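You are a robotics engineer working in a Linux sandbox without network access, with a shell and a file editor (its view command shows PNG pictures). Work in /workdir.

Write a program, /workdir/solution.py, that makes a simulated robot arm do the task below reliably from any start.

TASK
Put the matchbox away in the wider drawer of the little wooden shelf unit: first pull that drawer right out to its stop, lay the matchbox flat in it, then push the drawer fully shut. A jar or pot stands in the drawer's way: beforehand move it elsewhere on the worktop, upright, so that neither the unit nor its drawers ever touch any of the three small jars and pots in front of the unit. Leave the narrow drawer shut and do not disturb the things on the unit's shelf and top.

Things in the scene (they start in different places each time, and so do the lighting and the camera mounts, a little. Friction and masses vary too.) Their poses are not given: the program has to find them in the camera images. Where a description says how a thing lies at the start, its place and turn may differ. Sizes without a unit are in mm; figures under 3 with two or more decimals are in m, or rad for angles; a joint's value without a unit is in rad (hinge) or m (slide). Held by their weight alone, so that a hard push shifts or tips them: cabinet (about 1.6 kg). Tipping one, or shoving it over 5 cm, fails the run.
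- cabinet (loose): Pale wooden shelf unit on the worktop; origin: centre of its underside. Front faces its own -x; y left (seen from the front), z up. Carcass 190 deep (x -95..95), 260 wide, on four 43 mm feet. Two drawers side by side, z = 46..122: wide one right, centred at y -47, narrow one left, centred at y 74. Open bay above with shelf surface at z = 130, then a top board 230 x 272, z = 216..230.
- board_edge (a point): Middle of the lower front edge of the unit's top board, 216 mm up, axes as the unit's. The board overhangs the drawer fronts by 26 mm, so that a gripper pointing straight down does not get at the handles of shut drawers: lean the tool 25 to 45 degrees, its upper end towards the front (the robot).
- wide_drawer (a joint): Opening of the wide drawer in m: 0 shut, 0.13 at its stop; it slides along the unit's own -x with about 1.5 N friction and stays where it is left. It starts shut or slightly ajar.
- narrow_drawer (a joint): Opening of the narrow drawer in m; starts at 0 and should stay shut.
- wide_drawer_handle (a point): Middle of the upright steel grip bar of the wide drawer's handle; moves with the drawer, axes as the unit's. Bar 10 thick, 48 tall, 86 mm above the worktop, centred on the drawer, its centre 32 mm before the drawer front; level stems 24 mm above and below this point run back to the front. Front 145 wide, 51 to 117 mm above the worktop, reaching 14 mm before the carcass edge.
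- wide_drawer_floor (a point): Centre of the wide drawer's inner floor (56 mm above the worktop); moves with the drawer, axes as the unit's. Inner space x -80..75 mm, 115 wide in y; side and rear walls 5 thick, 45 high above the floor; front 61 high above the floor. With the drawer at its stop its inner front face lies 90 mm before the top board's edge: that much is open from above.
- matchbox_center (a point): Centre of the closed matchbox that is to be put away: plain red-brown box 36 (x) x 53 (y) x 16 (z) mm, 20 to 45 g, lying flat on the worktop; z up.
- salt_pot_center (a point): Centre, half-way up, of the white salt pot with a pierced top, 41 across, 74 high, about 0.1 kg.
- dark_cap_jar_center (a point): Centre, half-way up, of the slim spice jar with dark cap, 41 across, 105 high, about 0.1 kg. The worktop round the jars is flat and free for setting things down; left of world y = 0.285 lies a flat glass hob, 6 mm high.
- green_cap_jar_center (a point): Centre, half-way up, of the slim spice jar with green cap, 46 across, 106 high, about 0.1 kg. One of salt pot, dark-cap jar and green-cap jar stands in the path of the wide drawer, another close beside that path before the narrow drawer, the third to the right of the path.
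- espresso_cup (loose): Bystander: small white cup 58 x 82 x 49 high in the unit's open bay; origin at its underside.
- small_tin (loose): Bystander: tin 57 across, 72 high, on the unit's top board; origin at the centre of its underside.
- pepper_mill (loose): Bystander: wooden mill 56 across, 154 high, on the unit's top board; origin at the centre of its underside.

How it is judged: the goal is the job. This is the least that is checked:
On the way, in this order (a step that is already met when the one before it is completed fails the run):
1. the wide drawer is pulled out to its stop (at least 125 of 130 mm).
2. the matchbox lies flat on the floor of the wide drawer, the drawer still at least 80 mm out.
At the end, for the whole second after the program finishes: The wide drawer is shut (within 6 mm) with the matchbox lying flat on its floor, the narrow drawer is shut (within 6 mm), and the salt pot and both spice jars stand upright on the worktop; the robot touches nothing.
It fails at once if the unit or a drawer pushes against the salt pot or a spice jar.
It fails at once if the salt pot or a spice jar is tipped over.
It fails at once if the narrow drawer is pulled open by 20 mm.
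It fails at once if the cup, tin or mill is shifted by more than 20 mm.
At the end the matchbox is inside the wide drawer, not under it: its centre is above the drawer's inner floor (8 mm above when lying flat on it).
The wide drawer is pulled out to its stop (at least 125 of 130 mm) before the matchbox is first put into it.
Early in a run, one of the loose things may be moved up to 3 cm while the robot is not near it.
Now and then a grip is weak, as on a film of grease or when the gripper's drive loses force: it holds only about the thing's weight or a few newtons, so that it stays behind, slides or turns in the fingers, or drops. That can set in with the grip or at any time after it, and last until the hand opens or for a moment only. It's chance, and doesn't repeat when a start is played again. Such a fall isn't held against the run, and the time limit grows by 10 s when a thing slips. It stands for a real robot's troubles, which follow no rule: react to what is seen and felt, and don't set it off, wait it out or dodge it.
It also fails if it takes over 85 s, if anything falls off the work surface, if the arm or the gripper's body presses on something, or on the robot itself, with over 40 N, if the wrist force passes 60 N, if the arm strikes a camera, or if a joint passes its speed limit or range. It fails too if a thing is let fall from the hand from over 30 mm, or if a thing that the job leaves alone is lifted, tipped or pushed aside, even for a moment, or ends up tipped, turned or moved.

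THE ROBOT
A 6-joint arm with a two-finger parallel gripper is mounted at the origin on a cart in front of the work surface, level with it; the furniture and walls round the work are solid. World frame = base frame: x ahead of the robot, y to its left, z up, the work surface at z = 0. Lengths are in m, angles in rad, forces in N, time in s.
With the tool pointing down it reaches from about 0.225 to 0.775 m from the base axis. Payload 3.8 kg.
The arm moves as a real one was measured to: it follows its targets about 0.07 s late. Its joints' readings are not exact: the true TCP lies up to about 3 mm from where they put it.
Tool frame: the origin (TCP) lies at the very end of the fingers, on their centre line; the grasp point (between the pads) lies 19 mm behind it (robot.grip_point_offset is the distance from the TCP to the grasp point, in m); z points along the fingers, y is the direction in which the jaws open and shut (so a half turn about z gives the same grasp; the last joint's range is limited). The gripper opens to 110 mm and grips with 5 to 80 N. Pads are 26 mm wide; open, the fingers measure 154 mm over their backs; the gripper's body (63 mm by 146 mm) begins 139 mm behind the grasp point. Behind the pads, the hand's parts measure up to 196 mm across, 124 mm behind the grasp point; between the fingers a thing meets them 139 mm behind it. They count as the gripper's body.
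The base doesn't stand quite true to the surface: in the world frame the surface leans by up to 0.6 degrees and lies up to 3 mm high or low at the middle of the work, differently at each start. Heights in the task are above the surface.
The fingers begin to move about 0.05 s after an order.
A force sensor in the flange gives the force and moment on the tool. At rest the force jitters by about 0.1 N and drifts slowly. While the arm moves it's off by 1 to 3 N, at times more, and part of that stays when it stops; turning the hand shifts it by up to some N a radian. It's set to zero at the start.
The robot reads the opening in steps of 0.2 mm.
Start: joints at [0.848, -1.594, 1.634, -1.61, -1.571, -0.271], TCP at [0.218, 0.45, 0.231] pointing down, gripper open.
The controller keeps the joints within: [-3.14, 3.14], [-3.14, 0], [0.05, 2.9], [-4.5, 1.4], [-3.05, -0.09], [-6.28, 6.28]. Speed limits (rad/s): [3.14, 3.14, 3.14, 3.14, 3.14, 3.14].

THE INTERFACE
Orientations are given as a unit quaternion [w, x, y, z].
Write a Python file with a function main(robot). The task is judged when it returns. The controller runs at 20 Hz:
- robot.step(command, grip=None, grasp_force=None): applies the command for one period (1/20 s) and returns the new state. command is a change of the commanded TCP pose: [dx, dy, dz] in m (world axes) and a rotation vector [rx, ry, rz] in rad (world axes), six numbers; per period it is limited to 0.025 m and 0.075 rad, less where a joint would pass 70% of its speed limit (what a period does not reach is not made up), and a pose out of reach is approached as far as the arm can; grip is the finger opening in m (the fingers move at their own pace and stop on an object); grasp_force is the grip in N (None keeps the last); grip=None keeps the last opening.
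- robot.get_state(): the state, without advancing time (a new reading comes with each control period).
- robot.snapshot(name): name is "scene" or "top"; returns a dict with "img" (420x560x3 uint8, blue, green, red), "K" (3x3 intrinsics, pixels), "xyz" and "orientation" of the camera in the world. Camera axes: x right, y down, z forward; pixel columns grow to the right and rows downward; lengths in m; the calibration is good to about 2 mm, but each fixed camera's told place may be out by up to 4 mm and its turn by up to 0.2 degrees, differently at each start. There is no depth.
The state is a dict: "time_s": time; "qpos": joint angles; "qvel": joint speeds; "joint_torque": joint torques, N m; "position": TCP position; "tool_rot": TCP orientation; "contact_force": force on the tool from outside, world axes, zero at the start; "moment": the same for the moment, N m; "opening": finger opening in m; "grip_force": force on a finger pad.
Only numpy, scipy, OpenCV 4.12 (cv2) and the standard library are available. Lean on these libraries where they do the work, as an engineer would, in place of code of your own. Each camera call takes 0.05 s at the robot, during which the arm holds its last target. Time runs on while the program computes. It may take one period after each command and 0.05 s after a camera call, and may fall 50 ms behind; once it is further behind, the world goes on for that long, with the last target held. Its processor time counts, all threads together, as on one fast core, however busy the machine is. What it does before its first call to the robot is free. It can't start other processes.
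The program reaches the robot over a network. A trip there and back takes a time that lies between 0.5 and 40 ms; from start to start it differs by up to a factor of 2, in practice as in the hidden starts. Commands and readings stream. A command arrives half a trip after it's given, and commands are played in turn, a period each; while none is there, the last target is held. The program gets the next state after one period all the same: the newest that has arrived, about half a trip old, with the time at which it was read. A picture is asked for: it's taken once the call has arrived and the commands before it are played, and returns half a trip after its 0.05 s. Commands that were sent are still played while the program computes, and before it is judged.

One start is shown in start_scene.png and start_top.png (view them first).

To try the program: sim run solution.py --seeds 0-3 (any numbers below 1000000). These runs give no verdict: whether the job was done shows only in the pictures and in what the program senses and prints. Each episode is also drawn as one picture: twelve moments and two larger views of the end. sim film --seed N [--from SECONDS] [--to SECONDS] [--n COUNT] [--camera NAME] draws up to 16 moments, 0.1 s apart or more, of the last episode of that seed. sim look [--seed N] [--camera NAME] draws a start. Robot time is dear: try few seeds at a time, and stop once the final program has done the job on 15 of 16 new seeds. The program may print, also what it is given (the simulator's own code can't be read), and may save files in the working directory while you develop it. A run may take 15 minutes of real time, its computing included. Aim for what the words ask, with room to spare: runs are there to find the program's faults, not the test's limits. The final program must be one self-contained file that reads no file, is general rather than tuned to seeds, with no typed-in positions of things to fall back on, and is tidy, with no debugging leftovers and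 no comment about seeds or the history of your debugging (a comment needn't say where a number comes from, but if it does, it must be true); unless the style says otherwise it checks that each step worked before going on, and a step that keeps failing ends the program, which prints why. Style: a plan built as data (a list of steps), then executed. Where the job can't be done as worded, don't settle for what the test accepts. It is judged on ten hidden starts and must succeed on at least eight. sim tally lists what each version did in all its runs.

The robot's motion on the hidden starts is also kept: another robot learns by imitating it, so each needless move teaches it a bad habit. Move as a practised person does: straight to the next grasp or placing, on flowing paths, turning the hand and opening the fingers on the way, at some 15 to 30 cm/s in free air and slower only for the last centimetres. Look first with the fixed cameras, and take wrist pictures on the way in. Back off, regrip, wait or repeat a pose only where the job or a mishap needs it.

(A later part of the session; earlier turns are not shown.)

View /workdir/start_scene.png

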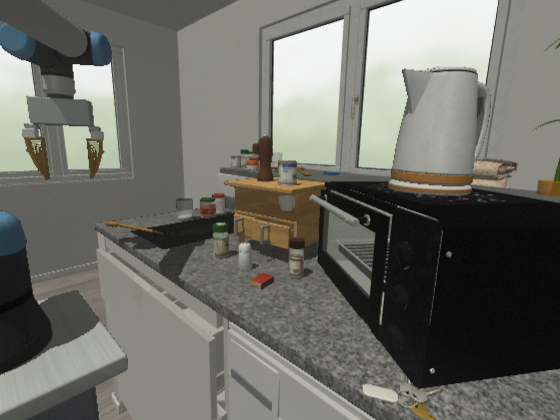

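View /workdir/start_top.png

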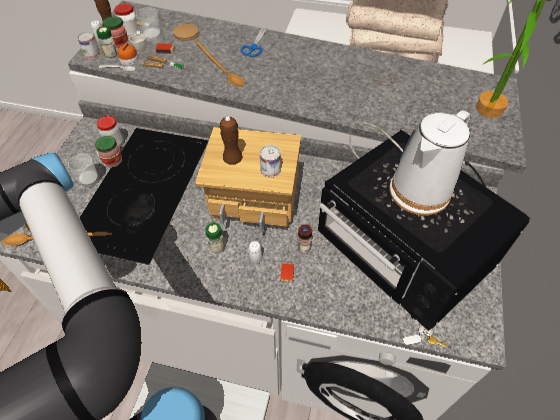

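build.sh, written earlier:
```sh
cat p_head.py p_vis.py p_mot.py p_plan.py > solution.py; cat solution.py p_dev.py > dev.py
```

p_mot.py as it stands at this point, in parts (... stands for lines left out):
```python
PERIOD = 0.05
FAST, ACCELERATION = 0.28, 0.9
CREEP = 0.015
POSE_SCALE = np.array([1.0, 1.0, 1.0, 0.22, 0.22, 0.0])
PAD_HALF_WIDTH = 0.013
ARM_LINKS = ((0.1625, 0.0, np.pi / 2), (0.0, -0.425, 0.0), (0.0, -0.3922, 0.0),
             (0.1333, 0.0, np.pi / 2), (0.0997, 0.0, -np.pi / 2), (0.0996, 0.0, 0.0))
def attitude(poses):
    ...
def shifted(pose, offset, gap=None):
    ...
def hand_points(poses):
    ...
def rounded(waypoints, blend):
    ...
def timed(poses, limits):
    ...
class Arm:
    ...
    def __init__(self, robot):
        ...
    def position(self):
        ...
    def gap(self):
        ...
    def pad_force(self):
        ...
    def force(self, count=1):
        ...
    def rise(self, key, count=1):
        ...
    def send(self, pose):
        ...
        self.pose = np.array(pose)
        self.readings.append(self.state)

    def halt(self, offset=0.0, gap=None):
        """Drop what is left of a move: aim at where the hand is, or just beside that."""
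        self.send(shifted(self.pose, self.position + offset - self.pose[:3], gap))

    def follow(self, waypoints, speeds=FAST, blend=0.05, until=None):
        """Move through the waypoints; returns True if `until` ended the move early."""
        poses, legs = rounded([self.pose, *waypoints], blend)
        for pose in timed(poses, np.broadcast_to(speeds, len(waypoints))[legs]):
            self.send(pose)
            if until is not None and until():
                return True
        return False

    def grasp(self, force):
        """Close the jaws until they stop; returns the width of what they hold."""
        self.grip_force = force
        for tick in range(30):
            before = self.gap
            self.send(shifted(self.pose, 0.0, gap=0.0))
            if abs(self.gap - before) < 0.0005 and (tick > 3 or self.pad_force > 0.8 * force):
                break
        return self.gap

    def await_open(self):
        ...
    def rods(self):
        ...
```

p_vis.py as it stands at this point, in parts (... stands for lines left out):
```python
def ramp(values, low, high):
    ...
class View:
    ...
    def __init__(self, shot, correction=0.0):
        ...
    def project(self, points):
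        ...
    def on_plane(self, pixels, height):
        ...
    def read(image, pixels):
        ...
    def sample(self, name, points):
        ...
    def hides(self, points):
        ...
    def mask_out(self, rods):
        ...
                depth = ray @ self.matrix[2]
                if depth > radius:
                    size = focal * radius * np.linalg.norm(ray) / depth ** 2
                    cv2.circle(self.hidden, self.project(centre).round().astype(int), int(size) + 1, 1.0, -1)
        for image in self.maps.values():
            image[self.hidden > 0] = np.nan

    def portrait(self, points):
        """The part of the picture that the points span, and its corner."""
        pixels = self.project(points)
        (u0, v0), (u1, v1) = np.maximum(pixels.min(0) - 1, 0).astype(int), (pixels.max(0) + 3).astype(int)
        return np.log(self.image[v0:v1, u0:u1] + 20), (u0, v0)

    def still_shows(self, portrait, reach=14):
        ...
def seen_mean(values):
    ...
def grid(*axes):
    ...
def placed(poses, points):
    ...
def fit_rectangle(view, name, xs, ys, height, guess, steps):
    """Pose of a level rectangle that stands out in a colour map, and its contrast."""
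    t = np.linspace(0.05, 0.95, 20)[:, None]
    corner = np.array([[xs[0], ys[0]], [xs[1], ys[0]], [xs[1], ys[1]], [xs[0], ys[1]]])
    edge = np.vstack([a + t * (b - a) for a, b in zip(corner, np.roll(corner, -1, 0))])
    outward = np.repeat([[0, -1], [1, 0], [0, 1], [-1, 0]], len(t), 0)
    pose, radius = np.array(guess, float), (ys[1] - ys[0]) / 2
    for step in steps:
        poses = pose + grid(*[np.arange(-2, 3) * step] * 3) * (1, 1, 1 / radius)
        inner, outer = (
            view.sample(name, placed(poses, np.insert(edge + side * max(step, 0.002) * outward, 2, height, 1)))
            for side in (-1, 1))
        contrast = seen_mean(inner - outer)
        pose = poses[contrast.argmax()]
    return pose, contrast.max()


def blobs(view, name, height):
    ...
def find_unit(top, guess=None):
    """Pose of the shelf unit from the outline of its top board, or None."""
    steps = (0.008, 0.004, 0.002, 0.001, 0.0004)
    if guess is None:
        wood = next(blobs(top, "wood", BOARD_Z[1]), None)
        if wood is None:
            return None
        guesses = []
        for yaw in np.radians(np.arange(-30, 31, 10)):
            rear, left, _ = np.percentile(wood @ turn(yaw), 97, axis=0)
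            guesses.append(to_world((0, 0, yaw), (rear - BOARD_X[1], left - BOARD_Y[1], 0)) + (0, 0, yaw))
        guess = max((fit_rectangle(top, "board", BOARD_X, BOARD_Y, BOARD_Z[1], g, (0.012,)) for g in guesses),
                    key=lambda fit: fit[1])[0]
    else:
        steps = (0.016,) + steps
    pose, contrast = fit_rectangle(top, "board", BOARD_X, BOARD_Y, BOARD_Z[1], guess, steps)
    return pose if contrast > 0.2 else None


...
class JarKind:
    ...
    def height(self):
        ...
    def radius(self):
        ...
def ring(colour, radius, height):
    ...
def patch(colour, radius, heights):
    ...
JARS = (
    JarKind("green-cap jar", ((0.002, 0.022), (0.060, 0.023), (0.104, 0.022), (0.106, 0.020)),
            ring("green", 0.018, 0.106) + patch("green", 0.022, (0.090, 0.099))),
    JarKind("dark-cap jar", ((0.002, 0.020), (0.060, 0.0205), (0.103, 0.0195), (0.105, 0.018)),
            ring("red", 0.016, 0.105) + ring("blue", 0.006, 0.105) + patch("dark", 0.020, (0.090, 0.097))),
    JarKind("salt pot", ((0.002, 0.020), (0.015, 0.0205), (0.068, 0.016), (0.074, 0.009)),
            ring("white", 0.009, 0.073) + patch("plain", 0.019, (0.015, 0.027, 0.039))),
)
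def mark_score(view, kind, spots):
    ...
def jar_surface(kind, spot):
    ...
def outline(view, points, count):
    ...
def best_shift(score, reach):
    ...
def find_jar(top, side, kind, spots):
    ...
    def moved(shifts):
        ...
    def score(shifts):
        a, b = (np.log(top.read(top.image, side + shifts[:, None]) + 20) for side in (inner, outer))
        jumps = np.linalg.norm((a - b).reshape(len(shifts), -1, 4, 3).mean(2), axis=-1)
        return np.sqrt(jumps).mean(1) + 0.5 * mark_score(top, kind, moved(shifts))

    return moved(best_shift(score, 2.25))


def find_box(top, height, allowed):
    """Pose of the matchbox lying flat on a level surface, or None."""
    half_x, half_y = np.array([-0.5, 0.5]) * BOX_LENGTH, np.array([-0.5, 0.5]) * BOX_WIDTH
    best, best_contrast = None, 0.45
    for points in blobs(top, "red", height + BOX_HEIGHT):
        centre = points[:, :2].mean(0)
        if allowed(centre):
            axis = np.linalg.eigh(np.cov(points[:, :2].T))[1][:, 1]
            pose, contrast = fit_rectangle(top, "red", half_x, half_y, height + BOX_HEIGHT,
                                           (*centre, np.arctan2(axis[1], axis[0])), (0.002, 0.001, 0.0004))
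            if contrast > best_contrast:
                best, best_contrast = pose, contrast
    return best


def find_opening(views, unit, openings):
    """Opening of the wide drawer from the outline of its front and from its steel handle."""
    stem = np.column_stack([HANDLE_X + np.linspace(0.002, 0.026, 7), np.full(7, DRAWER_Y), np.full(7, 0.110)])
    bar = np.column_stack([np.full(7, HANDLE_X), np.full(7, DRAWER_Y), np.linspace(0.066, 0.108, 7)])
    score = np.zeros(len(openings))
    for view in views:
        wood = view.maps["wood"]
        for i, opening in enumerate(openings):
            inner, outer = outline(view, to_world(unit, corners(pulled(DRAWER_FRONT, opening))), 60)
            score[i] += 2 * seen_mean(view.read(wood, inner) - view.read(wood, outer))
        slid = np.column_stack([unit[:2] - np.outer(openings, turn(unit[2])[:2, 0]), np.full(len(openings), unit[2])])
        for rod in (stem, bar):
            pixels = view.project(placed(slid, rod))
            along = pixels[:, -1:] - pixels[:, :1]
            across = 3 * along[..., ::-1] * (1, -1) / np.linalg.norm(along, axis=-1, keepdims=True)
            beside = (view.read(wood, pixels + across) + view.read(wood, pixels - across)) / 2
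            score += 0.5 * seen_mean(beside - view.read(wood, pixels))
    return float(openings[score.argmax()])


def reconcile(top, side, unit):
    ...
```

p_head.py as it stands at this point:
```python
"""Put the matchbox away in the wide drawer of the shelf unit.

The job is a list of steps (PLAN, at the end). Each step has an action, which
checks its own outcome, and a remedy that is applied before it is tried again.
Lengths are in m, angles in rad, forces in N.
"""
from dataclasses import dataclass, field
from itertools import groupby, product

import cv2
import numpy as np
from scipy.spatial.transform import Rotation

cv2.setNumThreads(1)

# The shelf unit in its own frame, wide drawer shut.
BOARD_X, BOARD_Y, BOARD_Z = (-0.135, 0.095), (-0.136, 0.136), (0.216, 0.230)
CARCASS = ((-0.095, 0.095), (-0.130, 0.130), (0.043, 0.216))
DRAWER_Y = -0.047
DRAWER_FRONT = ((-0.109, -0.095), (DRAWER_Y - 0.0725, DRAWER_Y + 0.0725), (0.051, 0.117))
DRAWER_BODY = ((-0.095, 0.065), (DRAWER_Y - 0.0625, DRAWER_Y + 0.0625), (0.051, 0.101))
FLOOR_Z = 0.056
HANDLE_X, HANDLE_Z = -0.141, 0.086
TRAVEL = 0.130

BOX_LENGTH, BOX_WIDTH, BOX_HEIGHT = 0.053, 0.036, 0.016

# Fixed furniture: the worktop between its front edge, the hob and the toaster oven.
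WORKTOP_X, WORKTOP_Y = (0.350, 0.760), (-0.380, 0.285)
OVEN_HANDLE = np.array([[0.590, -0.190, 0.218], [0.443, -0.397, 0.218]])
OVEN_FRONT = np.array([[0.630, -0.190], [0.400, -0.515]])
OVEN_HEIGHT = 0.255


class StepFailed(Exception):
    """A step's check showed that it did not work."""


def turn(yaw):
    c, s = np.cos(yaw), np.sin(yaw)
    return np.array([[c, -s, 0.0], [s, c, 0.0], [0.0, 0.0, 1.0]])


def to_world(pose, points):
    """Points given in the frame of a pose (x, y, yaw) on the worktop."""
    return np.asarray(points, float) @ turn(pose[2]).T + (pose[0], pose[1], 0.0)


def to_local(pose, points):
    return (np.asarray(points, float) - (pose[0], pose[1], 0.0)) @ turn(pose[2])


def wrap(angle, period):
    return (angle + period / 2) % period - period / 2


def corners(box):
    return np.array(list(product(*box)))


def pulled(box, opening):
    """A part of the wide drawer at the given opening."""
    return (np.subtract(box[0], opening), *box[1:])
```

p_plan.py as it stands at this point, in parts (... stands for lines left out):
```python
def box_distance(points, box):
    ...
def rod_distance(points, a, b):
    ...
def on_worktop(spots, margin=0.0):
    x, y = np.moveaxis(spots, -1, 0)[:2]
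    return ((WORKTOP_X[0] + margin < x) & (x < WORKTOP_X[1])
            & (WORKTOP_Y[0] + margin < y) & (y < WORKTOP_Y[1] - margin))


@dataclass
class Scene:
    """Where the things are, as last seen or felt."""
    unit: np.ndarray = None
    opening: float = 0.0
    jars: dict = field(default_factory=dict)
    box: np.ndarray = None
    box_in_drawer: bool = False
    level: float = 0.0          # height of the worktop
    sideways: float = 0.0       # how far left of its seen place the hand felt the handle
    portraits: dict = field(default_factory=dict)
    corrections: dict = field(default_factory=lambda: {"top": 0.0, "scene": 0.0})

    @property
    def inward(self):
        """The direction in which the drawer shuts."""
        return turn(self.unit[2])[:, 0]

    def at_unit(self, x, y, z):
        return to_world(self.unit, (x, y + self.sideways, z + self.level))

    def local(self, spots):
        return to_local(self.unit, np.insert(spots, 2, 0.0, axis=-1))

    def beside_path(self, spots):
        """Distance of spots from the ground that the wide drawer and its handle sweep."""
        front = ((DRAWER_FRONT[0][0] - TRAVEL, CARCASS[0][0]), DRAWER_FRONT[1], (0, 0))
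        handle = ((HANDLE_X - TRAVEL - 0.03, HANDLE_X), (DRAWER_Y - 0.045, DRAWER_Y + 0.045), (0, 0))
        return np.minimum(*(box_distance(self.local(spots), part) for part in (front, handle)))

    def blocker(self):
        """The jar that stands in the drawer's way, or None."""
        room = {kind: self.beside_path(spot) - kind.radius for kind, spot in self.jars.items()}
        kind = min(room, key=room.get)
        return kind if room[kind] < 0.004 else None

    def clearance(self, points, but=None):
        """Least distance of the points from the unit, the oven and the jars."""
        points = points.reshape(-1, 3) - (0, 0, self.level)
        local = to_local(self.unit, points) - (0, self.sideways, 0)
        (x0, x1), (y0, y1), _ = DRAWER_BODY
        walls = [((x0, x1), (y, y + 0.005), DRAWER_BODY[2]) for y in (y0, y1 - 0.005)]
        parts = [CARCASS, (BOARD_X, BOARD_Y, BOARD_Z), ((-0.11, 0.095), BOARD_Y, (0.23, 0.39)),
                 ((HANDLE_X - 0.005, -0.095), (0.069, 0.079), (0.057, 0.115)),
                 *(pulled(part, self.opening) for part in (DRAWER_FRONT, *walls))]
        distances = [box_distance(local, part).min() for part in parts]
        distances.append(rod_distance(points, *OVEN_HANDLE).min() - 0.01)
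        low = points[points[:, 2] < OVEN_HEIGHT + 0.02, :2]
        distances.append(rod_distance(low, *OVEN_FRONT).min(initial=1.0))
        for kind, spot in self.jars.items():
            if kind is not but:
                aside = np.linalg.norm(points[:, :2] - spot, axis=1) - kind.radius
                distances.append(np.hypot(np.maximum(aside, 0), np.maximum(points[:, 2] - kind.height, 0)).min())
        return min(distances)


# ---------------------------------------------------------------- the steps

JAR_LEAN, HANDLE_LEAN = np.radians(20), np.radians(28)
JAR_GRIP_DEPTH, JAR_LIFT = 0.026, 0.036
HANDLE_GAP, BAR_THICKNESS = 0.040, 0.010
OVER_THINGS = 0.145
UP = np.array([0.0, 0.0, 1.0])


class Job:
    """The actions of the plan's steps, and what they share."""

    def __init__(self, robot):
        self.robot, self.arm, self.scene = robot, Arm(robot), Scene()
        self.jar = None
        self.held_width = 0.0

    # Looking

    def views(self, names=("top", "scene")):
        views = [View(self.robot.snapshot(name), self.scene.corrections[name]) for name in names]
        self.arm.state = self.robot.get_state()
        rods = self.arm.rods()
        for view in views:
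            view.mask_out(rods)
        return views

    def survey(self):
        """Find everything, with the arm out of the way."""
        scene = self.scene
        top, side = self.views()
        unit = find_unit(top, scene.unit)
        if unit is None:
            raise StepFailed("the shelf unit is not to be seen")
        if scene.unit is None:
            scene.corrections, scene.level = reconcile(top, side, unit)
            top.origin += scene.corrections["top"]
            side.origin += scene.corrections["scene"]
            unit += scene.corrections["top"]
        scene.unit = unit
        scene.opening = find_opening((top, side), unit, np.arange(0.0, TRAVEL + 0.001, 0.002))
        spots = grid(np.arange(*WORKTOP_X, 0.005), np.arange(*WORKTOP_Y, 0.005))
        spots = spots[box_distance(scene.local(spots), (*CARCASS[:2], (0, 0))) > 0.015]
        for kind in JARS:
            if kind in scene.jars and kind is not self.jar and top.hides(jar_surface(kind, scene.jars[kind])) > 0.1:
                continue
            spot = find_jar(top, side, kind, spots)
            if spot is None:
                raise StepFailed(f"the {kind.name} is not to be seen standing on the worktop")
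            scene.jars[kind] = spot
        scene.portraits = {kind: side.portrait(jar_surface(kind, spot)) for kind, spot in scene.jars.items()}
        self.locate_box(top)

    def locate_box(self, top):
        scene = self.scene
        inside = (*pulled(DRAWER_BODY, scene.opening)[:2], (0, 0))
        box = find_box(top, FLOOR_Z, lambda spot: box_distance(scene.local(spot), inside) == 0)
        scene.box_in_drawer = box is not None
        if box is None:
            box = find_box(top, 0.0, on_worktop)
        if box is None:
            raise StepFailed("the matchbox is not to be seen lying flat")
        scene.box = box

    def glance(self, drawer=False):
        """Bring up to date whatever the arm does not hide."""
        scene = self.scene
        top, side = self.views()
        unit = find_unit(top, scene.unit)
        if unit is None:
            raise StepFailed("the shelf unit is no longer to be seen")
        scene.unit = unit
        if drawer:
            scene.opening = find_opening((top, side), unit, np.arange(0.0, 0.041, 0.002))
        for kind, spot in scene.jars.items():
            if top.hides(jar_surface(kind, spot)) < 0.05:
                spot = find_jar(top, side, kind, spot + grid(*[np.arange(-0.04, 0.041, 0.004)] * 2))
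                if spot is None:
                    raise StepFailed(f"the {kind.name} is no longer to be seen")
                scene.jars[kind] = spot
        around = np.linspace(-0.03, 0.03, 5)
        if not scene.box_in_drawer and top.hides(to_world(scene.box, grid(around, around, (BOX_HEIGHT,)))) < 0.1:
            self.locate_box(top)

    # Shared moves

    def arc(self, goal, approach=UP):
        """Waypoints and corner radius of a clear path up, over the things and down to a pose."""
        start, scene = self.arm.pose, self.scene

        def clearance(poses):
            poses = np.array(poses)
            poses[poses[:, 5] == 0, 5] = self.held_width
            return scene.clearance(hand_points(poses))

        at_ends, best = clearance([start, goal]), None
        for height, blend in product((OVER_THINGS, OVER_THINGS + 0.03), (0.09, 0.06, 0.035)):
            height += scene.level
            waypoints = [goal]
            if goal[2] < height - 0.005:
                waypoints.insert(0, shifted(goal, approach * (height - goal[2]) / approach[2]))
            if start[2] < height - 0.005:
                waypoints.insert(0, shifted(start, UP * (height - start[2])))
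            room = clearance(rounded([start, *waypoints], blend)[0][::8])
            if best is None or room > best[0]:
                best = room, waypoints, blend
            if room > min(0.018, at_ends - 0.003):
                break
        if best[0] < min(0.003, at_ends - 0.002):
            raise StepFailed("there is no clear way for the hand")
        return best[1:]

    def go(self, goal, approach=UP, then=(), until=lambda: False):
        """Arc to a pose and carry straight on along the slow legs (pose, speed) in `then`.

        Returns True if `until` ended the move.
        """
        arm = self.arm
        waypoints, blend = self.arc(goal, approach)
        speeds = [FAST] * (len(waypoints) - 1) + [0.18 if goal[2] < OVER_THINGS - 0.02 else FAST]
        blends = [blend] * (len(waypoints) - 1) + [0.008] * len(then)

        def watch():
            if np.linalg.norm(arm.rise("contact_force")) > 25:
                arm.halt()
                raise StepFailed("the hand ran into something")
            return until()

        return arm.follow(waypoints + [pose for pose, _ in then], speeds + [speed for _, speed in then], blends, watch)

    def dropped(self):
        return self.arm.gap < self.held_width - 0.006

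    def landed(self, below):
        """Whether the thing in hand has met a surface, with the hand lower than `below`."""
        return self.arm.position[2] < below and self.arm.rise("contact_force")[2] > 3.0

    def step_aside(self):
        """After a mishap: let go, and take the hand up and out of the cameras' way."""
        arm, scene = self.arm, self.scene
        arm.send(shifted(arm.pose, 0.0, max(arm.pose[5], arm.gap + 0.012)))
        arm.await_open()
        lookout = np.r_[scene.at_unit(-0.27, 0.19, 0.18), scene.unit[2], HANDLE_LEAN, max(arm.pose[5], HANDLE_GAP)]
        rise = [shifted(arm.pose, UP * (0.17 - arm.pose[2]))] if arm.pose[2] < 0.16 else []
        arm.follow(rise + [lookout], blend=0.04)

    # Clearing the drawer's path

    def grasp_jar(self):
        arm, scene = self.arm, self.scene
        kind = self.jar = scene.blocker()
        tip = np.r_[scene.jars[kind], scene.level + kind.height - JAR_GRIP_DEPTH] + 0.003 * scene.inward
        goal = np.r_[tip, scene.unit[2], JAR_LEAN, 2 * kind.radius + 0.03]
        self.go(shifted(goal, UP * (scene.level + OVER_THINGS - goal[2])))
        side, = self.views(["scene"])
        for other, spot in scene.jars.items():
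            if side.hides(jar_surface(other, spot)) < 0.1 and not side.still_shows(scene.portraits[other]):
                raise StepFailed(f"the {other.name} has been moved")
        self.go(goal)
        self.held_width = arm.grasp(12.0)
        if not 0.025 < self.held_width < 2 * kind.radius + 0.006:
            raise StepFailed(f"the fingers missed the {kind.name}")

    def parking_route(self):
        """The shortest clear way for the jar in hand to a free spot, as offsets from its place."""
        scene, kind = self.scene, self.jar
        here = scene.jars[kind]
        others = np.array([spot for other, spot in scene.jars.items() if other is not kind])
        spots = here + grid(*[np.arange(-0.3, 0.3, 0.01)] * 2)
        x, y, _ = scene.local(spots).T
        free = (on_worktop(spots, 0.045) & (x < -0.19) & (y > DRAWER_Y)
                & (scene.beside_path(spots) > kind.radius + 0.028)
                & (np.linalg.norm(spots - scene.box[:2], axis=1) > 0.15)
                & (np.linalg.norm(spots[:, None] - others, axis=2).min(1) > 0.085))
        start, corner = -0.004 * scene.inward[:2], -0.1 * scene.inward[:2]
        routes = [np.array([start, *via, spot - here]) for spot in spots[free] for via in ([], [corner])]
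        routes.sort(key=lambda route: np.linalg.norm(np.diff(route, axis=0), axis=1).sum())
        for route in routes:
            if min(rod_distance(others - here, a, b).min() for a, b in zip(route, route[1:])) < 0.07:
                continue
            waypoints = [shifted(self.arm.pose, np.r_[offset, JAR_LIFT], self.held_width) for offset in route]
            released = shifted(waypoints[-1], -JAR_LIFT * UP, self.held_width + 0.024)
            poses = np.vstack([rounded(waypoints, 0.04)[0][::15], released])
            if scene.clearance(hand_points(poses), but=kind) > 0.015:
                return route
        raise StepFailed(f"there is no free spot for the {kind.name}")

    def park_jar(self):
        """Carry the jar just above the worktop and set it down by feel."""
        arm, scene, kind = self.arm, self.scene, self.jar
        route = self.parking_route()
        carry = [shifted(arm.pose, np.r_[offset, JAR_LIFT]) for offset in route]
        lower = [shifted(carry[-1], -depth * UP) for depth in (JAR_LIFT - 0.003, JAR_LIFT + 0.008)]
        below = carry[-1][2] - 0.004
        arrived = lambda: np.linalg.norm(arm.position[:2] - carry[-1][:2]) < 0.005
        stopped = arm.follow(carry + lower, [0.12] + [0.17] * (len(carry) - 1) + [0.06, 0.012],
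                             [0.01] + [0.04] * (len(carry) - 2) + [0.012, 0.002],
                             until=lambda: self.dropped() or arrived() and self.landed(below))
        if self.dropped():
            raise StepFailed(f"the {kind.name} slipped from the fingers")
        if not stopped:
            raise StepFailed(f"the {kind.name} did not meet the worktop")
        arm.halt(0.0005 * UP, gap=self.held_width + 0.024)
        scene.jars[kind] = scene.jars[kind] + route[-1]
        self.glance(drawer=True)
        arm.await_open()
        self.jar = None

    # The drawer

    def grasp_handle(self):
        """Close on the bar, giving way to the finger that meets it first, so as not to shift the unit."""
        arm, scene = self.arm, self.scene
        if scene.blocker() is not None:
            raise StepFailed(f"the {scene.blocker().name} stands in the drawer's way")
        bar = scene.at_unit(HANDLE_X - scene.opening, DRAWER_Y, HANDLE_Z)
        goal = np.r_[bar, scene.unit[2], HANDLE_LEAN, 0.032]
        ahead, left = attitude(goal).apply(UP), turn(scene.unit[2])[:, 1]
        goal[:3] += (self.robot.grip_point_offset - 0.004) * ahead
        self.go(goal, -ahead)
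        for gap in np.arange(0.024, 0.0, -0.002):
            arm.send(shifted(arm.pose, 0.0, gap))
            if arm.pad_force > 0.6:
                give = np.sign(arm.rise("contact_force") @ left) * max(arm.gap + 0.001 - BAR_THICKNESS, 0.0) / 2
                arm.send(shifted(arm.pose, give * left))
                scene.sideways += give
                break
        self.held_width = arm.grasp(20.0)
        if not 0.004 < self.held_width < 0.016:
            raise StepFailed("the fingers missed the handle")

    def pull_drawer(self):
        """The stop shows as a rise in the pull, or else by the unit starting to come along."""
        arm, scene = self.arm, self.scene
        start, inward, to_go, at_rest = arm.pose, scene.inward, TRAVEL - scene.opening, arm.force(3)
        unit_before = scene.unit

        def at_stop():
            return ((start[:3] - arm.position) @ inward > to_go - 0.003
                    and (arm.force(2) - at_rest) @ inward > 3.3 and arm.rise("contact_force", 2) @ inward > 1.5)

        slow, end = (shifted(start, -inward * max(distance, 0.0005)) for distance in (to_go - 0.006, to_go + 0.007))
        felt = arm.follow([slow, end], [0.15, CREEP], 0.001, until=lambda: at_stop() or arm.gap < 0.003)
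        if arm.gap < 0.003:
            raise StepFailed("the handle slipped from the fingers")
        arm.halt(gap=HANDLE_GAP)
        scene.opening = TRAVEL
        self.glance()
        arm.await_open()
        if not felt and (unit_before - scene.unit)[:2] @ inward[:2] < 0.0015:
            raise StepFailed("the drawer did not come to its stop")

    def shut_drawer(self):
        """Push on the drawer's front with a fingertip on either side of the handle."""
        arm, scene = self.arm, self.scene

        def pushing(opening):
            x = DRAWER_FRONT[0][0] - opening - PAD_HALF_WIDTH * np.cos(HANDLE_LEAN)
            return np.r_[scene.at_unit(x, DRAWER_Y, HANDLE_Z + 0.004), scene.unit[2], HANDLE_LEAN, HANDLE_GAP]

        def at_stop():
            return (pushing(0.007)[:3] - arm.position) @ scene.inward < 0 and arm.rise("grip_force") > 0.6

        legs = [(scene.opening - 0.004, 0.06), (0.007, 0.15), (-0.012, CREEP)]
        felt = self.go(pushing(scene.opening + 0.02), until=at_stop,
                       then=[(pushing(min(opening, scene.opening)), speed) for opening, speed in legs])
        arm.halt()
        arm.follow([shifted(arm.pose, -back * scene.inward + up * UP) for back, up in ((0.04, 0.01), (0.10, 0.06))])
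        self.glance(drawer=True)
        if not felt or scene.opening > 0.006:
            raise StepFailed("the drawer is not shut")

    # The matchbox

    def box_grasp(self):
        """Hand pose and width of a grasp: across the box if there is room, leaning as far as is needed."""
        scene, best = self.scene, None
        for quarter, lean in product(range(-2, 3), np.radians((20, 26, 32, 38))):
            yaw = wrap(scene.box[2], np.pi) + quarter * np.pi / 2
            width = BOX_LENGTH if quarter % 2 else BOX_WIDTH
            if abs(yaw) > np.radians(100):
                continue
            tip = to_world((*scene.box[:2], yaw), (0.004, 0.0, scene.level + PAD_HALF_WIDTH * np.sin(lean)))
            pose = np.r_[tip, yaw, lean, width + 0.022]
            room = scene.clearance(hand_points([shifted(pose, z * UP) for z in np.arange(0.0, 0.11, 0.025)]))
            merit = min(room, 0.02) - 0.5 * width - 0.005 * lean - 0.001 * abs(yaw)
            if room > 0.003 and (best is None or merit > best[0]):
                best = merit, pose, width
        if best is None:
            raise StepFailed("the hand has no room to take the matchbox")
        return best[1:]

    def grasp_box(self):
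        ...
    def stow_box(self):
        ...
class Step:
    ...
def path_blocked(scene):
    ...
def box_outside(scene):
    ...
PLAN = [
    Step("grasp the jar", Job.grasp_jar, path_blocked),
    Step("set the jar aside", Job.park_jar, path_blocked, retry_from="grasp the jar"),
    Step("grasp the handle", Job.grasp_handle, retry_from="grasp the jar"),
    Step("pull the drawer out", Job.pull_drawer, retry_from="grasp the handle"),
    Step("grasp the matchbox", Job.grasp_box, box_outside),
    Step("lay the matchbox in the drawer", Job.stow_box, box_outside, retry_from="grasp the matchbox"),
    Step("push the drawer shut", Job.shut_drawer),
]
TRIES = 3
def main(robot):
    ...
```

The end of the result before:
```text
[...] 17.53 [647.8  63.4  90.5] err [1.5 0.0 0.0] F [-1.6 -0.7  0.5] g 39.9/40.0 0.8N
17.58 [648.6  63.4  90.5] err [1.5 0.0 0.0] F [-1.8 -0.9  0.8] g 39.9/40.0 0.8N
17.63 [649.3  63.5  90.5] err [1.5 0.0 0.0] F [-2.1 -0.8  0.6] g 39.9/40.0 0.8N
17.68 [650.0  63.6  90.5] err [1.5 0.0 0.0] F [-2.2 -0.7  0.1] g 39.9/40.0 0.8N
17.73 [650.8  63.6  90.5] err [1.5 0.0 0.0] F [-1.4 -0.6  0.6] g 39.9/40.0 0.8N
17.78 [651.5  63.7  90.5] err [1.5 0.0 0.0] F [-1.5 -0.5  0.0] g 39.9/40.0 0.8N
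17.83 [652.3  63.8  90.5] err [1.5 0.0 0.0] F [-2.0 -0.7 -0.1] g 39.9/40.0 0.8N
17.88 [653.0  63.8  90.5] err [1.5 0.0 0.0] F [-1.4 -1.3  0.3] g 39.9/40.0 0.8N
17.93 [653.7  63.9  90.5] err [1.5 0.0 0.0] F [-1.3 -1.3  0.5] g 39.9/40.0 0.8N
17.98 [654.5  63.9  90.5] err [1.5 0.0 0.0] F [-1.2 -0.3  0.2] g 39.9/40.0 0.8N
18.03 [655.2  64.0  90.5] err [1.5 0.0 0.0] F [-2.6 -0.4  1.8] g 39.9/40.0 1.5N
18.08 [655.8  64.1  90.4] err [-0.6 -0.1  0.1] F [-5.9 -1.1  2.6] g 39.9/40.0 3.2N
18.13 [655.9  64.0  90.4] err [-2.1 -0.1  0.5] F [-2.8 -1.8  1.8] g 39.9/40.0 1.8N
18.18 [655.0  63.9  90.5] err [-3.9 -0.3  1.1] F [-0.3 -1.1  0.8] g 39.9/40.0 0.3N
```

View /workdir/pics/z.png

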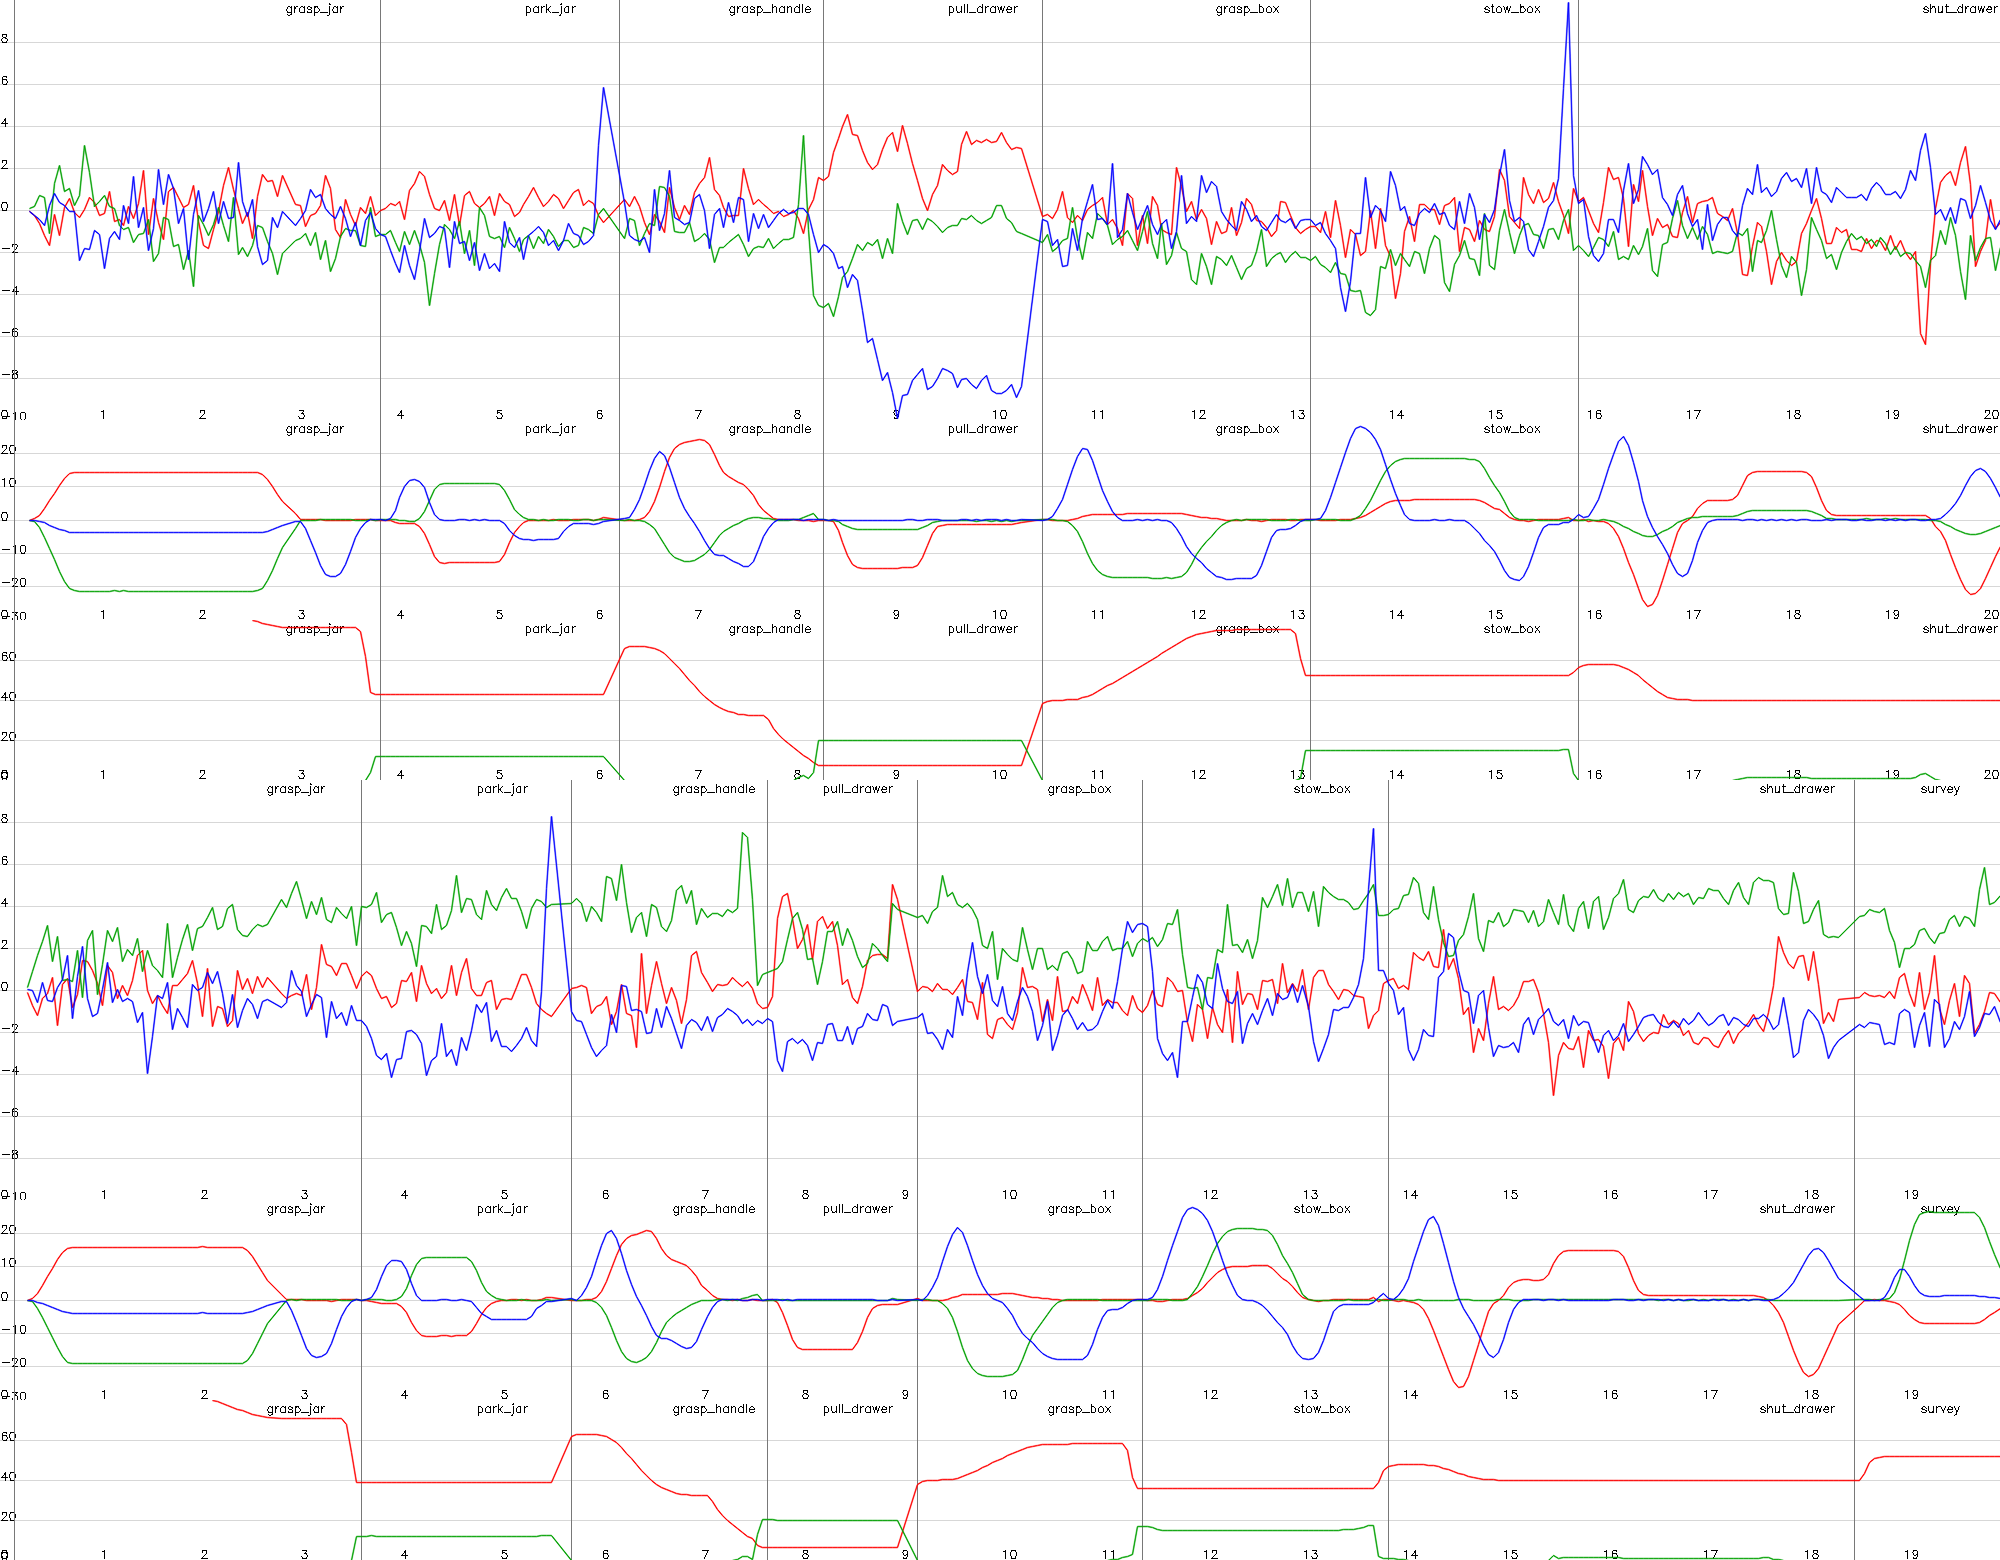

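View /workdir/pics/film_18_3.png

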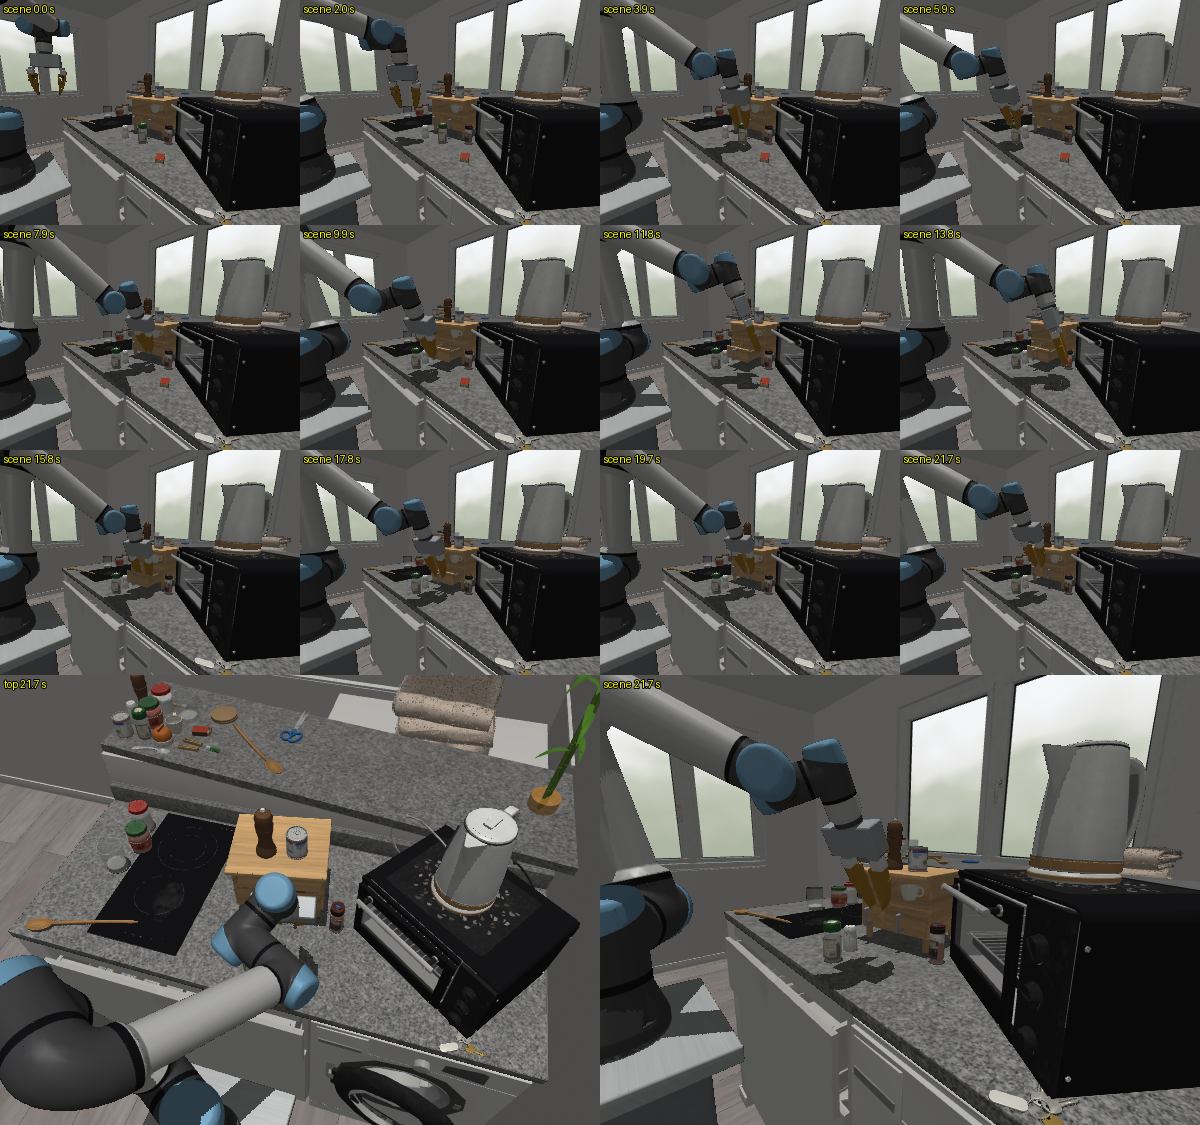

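```bash
cd /workdir; python3 - <<'E'
def rep(a,b):
    global s
    assert s.count(a)==1,(s.count(a),a)
    s=s.replace(a,b)
def between(a,b,new):
    global s
    i=s.index(a);j=s.index(b,i);s=s[:i]+new+s[j:]
s=open('p_mot.py').read()
between('    def follow(','    def grasp(','''    def follow(self, waypoints, speeds=FAST, blend=0.05, until=lambda: False, give=lambda: 0.0):
        """Move through the waypoints, displaced by `give` each period; True if `until` ended the move."""
        poses, legs = rounded([self.pose, *waypoints], blend)
        offset = np.zeros(3)
        for pose in timed(poses, np.broadcast_to(speeds, len(waypoints))[legs]):
            offset += give()
            self.send(shifted(pose, offset))
            if until():
                return True
        return False

''')
open('p_mot.py','w').write(s)

s=open('p_vis.py').read()
rep('''    """Pose of a level rectangle that stands out in a colour map, and its contrast."""''','''    """Pose of a level rectangle that stands out in a colour map, and the contrast along its edge."""''')
rep('''        contrast = seen_mean(inner - outer)
        pose = poses[contrast.argmax()]
    return pose, contrast.max()''','''        best = seen_mean(inner - outer).argmax()
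        pose = poses[best]
    return pose, (inner - outer)[best]''')
rep("key=lambda fit: fit[1])[0]","key=lambda fit: seen_mean(fit[1]))[0]")
rep("return pose if contrast > 0.2 else None","return pose if seen_mean(contrast) > 0.2 else None")
between('def find_box','def find_opening','''def find_box(top, height, allowed):
    """Pose of the matchbox lying flat on a level surface, or None."""
    half_x, half_y = np.array([-0.5, 0.5]) * BOX_LENGTH, np.array([-0.5, 0.5]) * BOX_WIDTH
    best, best_contrast = None, 0.25
    for points in blobs(top, "red", height + BOX_HEIGHT):
        centre = points[:, :2].mean(0)
        if not allowed(centre):
            continue
        for axis in np.linalg.eigh(np.cov(points[:, :2].T))[1].T:
            pose, contrast = fit_rectangle(top, "red", half_x, half_y, height + BOX_HEIGHT,
                                           (*centre, np.arctan2(axis[1], axis[0])), (0.004, 0.002, 0.001, 0.0004))
            if seen_mean(contrast) > best_contrast and np.nanmean(contrast) > 0.55:
                best, best_contrast = pose, seen_mean(contrast)
    return best


''')
rep('''    def portrait(self, points):''','''    def mask_behind(self, name, points):
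        """Mark as unknown what a convex body may hide of a colour."""
        covered = np.zeros(self.hidden.shape, np.uint8)
        cv2.fillConvexPoly(covered, cv2.convexHull(self.project(points).round().astype(np.int32)), 1)
        self.maps[name][(covered > 0) & (self.maps[name] < 0.5)] = np.nan

    def portrait(self, points):''')
open('p_vis.py','w').write(s)

s=open('p_head.py').read()
rep('''FLOOR_Z = 0.056''','''DRAWER_WALLS = [(DRAWER_BODY[0], (y, y + 0.005), DRAWER_BODY[2]) for y in (DRAWER_Y - 0.0625, DRAWER_Y + 0.0575)]
FLOOR_Z = 0.056''')
open('p_head.py','w').write(s)

s=open('p_plan.py').read()
between('        (x0, x1), (y0, y1), _ = DRAWER_BODY','        parts = [','')
rep('(DRAWER_FRONT, *walls)','(DRAWER_FRONT, *DRAWER_WALLS)')
rep('''scene.jars.items()}
        self.locate_box(top)
''','''scene.jars.items()}
        if not scene.box_in_drawer:
            self.locate_box(top)
''')
rep('''        inside = (*pulled''','''        for part in (DRAWER_FRONT, DRAWER_WALLS[0]):
            top.mask_behind("red", to_world(scene.unit, corners(pulled(part, scene.opening))))
        inside = (*pulled''')
between('        self.go(shifted(goal, UP * (scene.level + OVER','        self.held_width = arm.grasp(12.0)','''        unchecked = dict(scene.portraits)

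        def check_jars():
            """One picture on the way in, just before the fingers dip between the jars."""
            if unchecked and arm.pose[2] < OVER_THINGS + 0.005:
                side, = self.views(["scene"])
                while unchecked:
                    other, portrait = unchecked.popitem()
                    if side.hides(jar_surface(other, scene.jars[other])) < 0.1 and not side.still_shows(portrait):
                        raise StepFailed(f"the {other.name} has been moved")

        self.go(goal, until=check_jars)
''')
rep('''        self.held_width = 0.0
''','''        self.held_width = 0.0
        self.free_force = np.zeros(3)
''')
between('        for gap in np.arange(0.024','        self.held_width = arm.grasp(20.0)','''        for gap in np.arange(0.024, 0.0, -0.002):
            self.free_force = arm.force(3)
            arm.send(shifted(arm.pose, 0.0, gap))
            if arm.pad_force > 0.6:
                give = np.sign((arm.force() - self.free_force) @ left) * max(arm.gap - BAR_THICKNESS - 0.001, 0.0) / 2
                arm.send(shifted(arm.pose, give * left))
                scene.sideways += give
                break
''')
between('        start, inward, to_go, at_rest','        if arm.gap < 0.003:','''        start, inward, to_go, unit_before = arm.pose, scene.inward, TRAVEL - scene.opening, scene.unit

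        def at_stop():
            return ((start[:3] - arm.position) @ inward > to_go - 0.003
                    and (arm.force(2) - self.free_force) @ inward > 3.0
                    and arm.rise("contact_force", 2) @ inward > 1.3)

        def follow_runners():
            load = arm.force(2) - self.free_force
            load -= (load @ inward) * inward
            return 3e-5 * np.clip(load - np.clip(load, -0.7, 0.7), -6, 6)

        slow, end = (shifted(start, -inward * max(distance, 0.0005)) for distance in (to_go - 0.007, to_go + 0.006))
        felt = arm.follow([slow, end], [0.15, CREEP], 0.001, lambda: at_stop() or arm.gap < 0.003, follow_runners)
''')
between('        def pushing(opening):','    # The matchbox','''        inward, opening = scene.inward, scene.opening
        front = scene.at_unit(DRAWER_FRONT[0][0] - opening, DRAWER_Y, HANDLE_Z + 0.004)
        before = np.r_[front - 0.028 * inward, scene.unit[2], HANDLE_LEAN, HANDLE_GAP]
        if not self.go(before, then=[(shifted(before, 0.045 * inward), 0.06 if opening > 0.02 else CREEP)],
                       until=lambda: (arm.position - before[:3]) @ inward > 0.005 and abs(arm.position[2] - front[2]) < 0.005
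                       and arm.pad_force > 0.4):
            raise StepFailed("the fingers did not meet the drawer's front")
        shut = arm.position + (opening - 0.0015) * inward
        to_go = (shut - arm.pose[:3]) @ inward
        slow, end = (shifted(arm.pose, inward * max(distance, 0.0005)) for distance in (to_go - 0.005, to_go + 0.010))
        felt = arm.follow([slow, end], [0.15, CREEP], 0.001,
                          lambda: (shut - arm.position) @ inward < 0.005 and arm.pad_force > 1.2
                          and arm.rise("grip_force") > 0.5)
        arm.halt()
        arm.follow([shifted(arm.pose, -back * inward + up * UP) for back, up in ((0.04, 0.01), (0.10, 0.06))])
        self.glance(drawer=True)
        if scene.opening > (0.012 if felt else 0.002):
            raise StepFailed("the drawer is not shut")

''')
rep('''        arm, scene = self.arm, self.scene

        inward, opening''','''        arm, scene = self.arm, self.scene
        inward, opening''')
rep("(20, 26, 32, 38)","(20, 26, 32, 38, 44)")
open('p_plan.py','w').write(s)
E
sh build.sh; sim run dev.py --seeds 3-4;  sim run dev.py --seeds 6-9
```

```text
seed 3: ran (20.31 s, 0.05 s of it while the program computed)
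  peaks (forces smoothed over 0.04 s; joint_speed as a share of its limit): {'wrist_N': 6.03, 'joint_speed': 0.28}
  printed:
     0.15 survey         unit 737 59 11.6 op 0 | 542 -38, 641 -136, 514 85 | box 479 -231 -143 gap 110.5
     3.38 grasp_jar      unit 737 59 11.6 op 0 | 542 -38, 641 -136, 514 85 | box 479 -231 -143 gap 42.9
     5.80 park_jar       unit 737 59 11.6 op 0 | 432 52, 641 -136, 514 85 | box 500 -240 -143 gap 64.4
     7.85 grasp_handle   unit 737 59 11.6 op 0 | 432 52, 641 -136, 514 85 | box 500 -240 -143 gap 7.4
     9.57 pull_drawer    unit 736 58 11.4 op 130 | 432 52, 641 -136, 514 85 | box 500 -240 -143 gap 38.4
    12.27 grasp_box      unit 736 58 11.4 op 130 | 432 52, 641 -136, 514 85 | box 500 -240 -143 gap 52.3
    14.97 stow_box       unit 736 58 11.4 op 130 | 432 52, 641 -136, 514 85 | box 500 -240 -143 gap 56.4
    18.99 shut_drawer    unit 737 58 11.4 op 6 | 432 52, 641 -136, 514 85 | box 500 -240 -143 gap 39.9
    The matchbox is put away.
    log 6
seed 4: ran (19.09 s, 0.1 s of it while the program computed)
  peaks (forces smoothed over 0.04 s; joint_speed as a share of its limit): {'wrist_N': 6.13, 'joint_speed': 0.43}
  printed:
     0.14 survey         unit 761 82 0.3 op 8 | 562 164, 554 42, 642 -86 | box 493 -126 -150 gap 110.5
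     3.27 grasp_jar      unit 761 82 0.3 op 8 | 562 164, 554 42, 642 -86 | box 493 -126 -150 gap 38.9
     5.53 park_jar       unit 761 82 0.3 op 8 | 562 164, 474 132, 642 -86 | box 511 -135 -150 gap 61.9
     7.47 grasp_handle   unit 761 82 0.3 op 8 | 562 164, 474 132, 642 -86 | box 511 -135 -150 gap 7.3
     9.03 pull_drawer    unit 760 81 0.3 op 130 | 562 164, 474 132, 642 -86 | box 511 -135 -151 gap 38.1
    11.32 grasp_box      unit 760 81 0.3 op 130 | 562 164, 474 132, 642 -86 | box 511 -135 -151 gap 35.5
    13.72 stow_box       unit 760 81 0.3 op 130 | 562 164, 474 132, 642 -86 | box 511 -135 -151 gap 46.4
    17.78 shut_drawer    unit 760 81 0.6 op 0 | 562 164, 474 132, 642 -86 | box 511 -135 -151 gap 39.9
    The matchbox is put away.
    log 7
seed 3 drawn, picture: /workdir/pics/film_20_3.png
seed 4 drawn, picture: /workdir/pics/film_20_4.png
2 run
seed 6: ran (19.0 s, 0.07 s of it while the program computed)
  peaks (forces smoothed over 0.04 s; joint_speed as a share of its limit): {'wrist_N': 5.89, 'joint_speed': 0.3}
  printed:
     0.13 survey         unit 737 121 6.9 op 18 | 518 158, 540 51, 648 -62 | box 449 -110 145 gap 110.5
     3.14 grasp_jar      unit 737 121 6.9 op 18 | 518 158, 540 51, 648 -62 | box 449 -110 145 gap 38.9
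     5.39 park_jar       unit 737 121 6.9 op 18 | 518 158, 430 131, 649 -61 | box 472 -112 145 gap 61.9
     7.39 grasp_handle   unit 737 121 6.9 op 18 | 518 158, 430 131, 649 -61 | box 472 -112 145 gap 7.6
     8.99 pull_drawer    unit 736 121 6.5 op 130 | 518 158, 430 131, 649 -62 | box 472 -112 145 gap 38.1
    11.34 grasp_box      unit 736 121 6.5 op 130 | 518 158, 430 131, 649 -62 | box 472 -112 145 gap 35.6
    13.79 stow_box       unit 736 121 6.5 op 130 | 518 158, 430 131, 649 -62 | box 472 -112 145 gap 46.5
    17.69 shut_drawer    unit 736 121 6.9 op 2 | 518 158, 430 131, 649 -62 | box 472 -112 145 gap 39.9
    The matchbox is put away.
    log 9
seed 7: ran (19.55 s, 0.07 s of it while the program computed)
  peaks (forces smoothed over 0.04 s; joint_speed as a share of its limit): {'wrist_N': 7.1, 'joint_speed': 0.3}
  printed:
     0.13 survey         unit 765 76 3.5 op 4 | 633 -109, 572 -15, 556 132 | box 487 -160 138 gap 110.5
     3.39 grasp_jar      unit 765 76 3.5 op 4 | 633 -109, 572 -15, 556 132 | box 487 -160 138 gap 38.9
     5.84 park_jar       unit 765 76 3.5 op 4 | 633 -109, 472 105, 556 132 | box 473 -168 138 gap 61.9
     7.79 grasp_handle   unit 765 76 3.5 op 4 | 633 -109, 472 105, 556 132 | box 473 -168 138 gap 7.6
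     9.54 pull_drawer    unit 763 76 3.1 op 130 | 633 -109, 472 105, 556 132 | box 473 -168 138 gap 38.1
    11.99 grasp_box      unit 763 76 3.1 op 130 | 633 -109, 472 105, 556 132 | box 473 -168 138 gap 35.5
    14.44 stow_box       unit 763 76 3.1 op 130 | 633 -109, 472 105, 556 132 | box 473 -168 138 gap 46.4
    18.24 shut_drawer    unit 765 76 3.3 op 6 | 633 -109, 472 105, 556 132 | box 473 -168 138 gap 39.9
    The matchbox is put away.
    log 8
seed 8: ran (19.92 s, 0.09 s of it while the program computed)
  peaks (forces smoothed over 0.04 s; joint_speed as a share of its limit): {'wrist_N': 6.18, 'joint_speed': 0.31}
  printed:
     0.14 survey         unit 757 114 15.5 op 14 | 569 3, 544 123, 652 -93 | box 420 -231 156 gap 110.5
     3.31 grasp_jar      unit 757 114 15.5 op 14 | 569 3, 544 123, 652 -93 | box 420 -231 156 gap 42.9
     5.66 park_jar       unit 757 114 15.5 op 16 | 459 83, 544 123, 652 -93 | box 435 -228 156 gap 65.8
     7.61 grasp_handle   unit 757 114 15.5 op 16 | 459 83, 544 123, 652 -93 | box 435 -228 156 gap 7.4
     9.26 pull_drawer    unit 756 113 15.6 op 130 | 459 83, 544 123, 653 -93 | box 435 -228 156 gap 38.1
    11.81 grasp_box      unit 756 113 15.6 op 130 | 459 83, 544 123, 653 -93 | box 435 -228 156 gap 35.5
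    14.66 stow_box       unit 756 113 15.6 op 130 | 459 83, 544 123, 653 -93 | box 435 -228 156 gap 46.4
    18.61 shut_drawer    unit 756 113 15.8 op 4 | 459 83, 544 123, 653 -93 | box 435 -228 156 gap 39.9
    The matchbox is put away.
    log 11
seed 9: ran (19.67 s, 0.13 s of it while the program computed)
  peaks (forces smoothed over 0.04 s; joint_speed as a share of its limit): {'wrist_N': 8.88, 'joint_speed': 0.36}
  printed:
     0.15 survey         unit 750 107 15.8 op 2 | 580 -18, 673 -101, 546 126 | box 405 -163 -157 gap 110.5
     3.52 grasp_jar      unit 750 107 15.8 op 2 | 580 -18, 673 -101, 546 126 | box 405 -163 -157 gap 42.9
     5.93 park_jar       unit 750 107 15.6 op 2 | 460 82, 673 -101, 546 126 | box 424 -156 -159 gap 64.4
     7.93 grasp_handle   unit 750 107 15.6 op 2 | 460 82, 673 -101, 546 126 | box 424 -156 -159 gap 7.6
     9.64 pull_drawer    unit 749 107 15.5 op 130 | 460 82, 673 -101, 546 126 | box 424 -156 -158 gap 38.1
    11.79 grasp_box      unit 749 107 15.5 op 130 | 460 82, 673 -101, 546 126 | box 424 -156 -158 gap 35.5
    14.44 stow_box       unit 749 107 15.5 op 130 | 460 82, 673 -101, 546 126 | box 424 -156 -158 gap 46.2
    18.36 shut_drawer    unit 749 107 15.5 op 4 | 460 82, 673 -101, 546 126 | box 424 -156 -158 gap 39.9
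    The matchbox is put away.
    log 10
seed 6 drawn, picture: /workdir/pics/film_24_6.png
seed 7 drawn, picture: /workdir/pics/film_24_7.png
seed 8 drawn, picture: /workdir/pics/film_24_8.png
seed 9 drawn, picture: /workdir/pics/film_24_9.png
4 run
```

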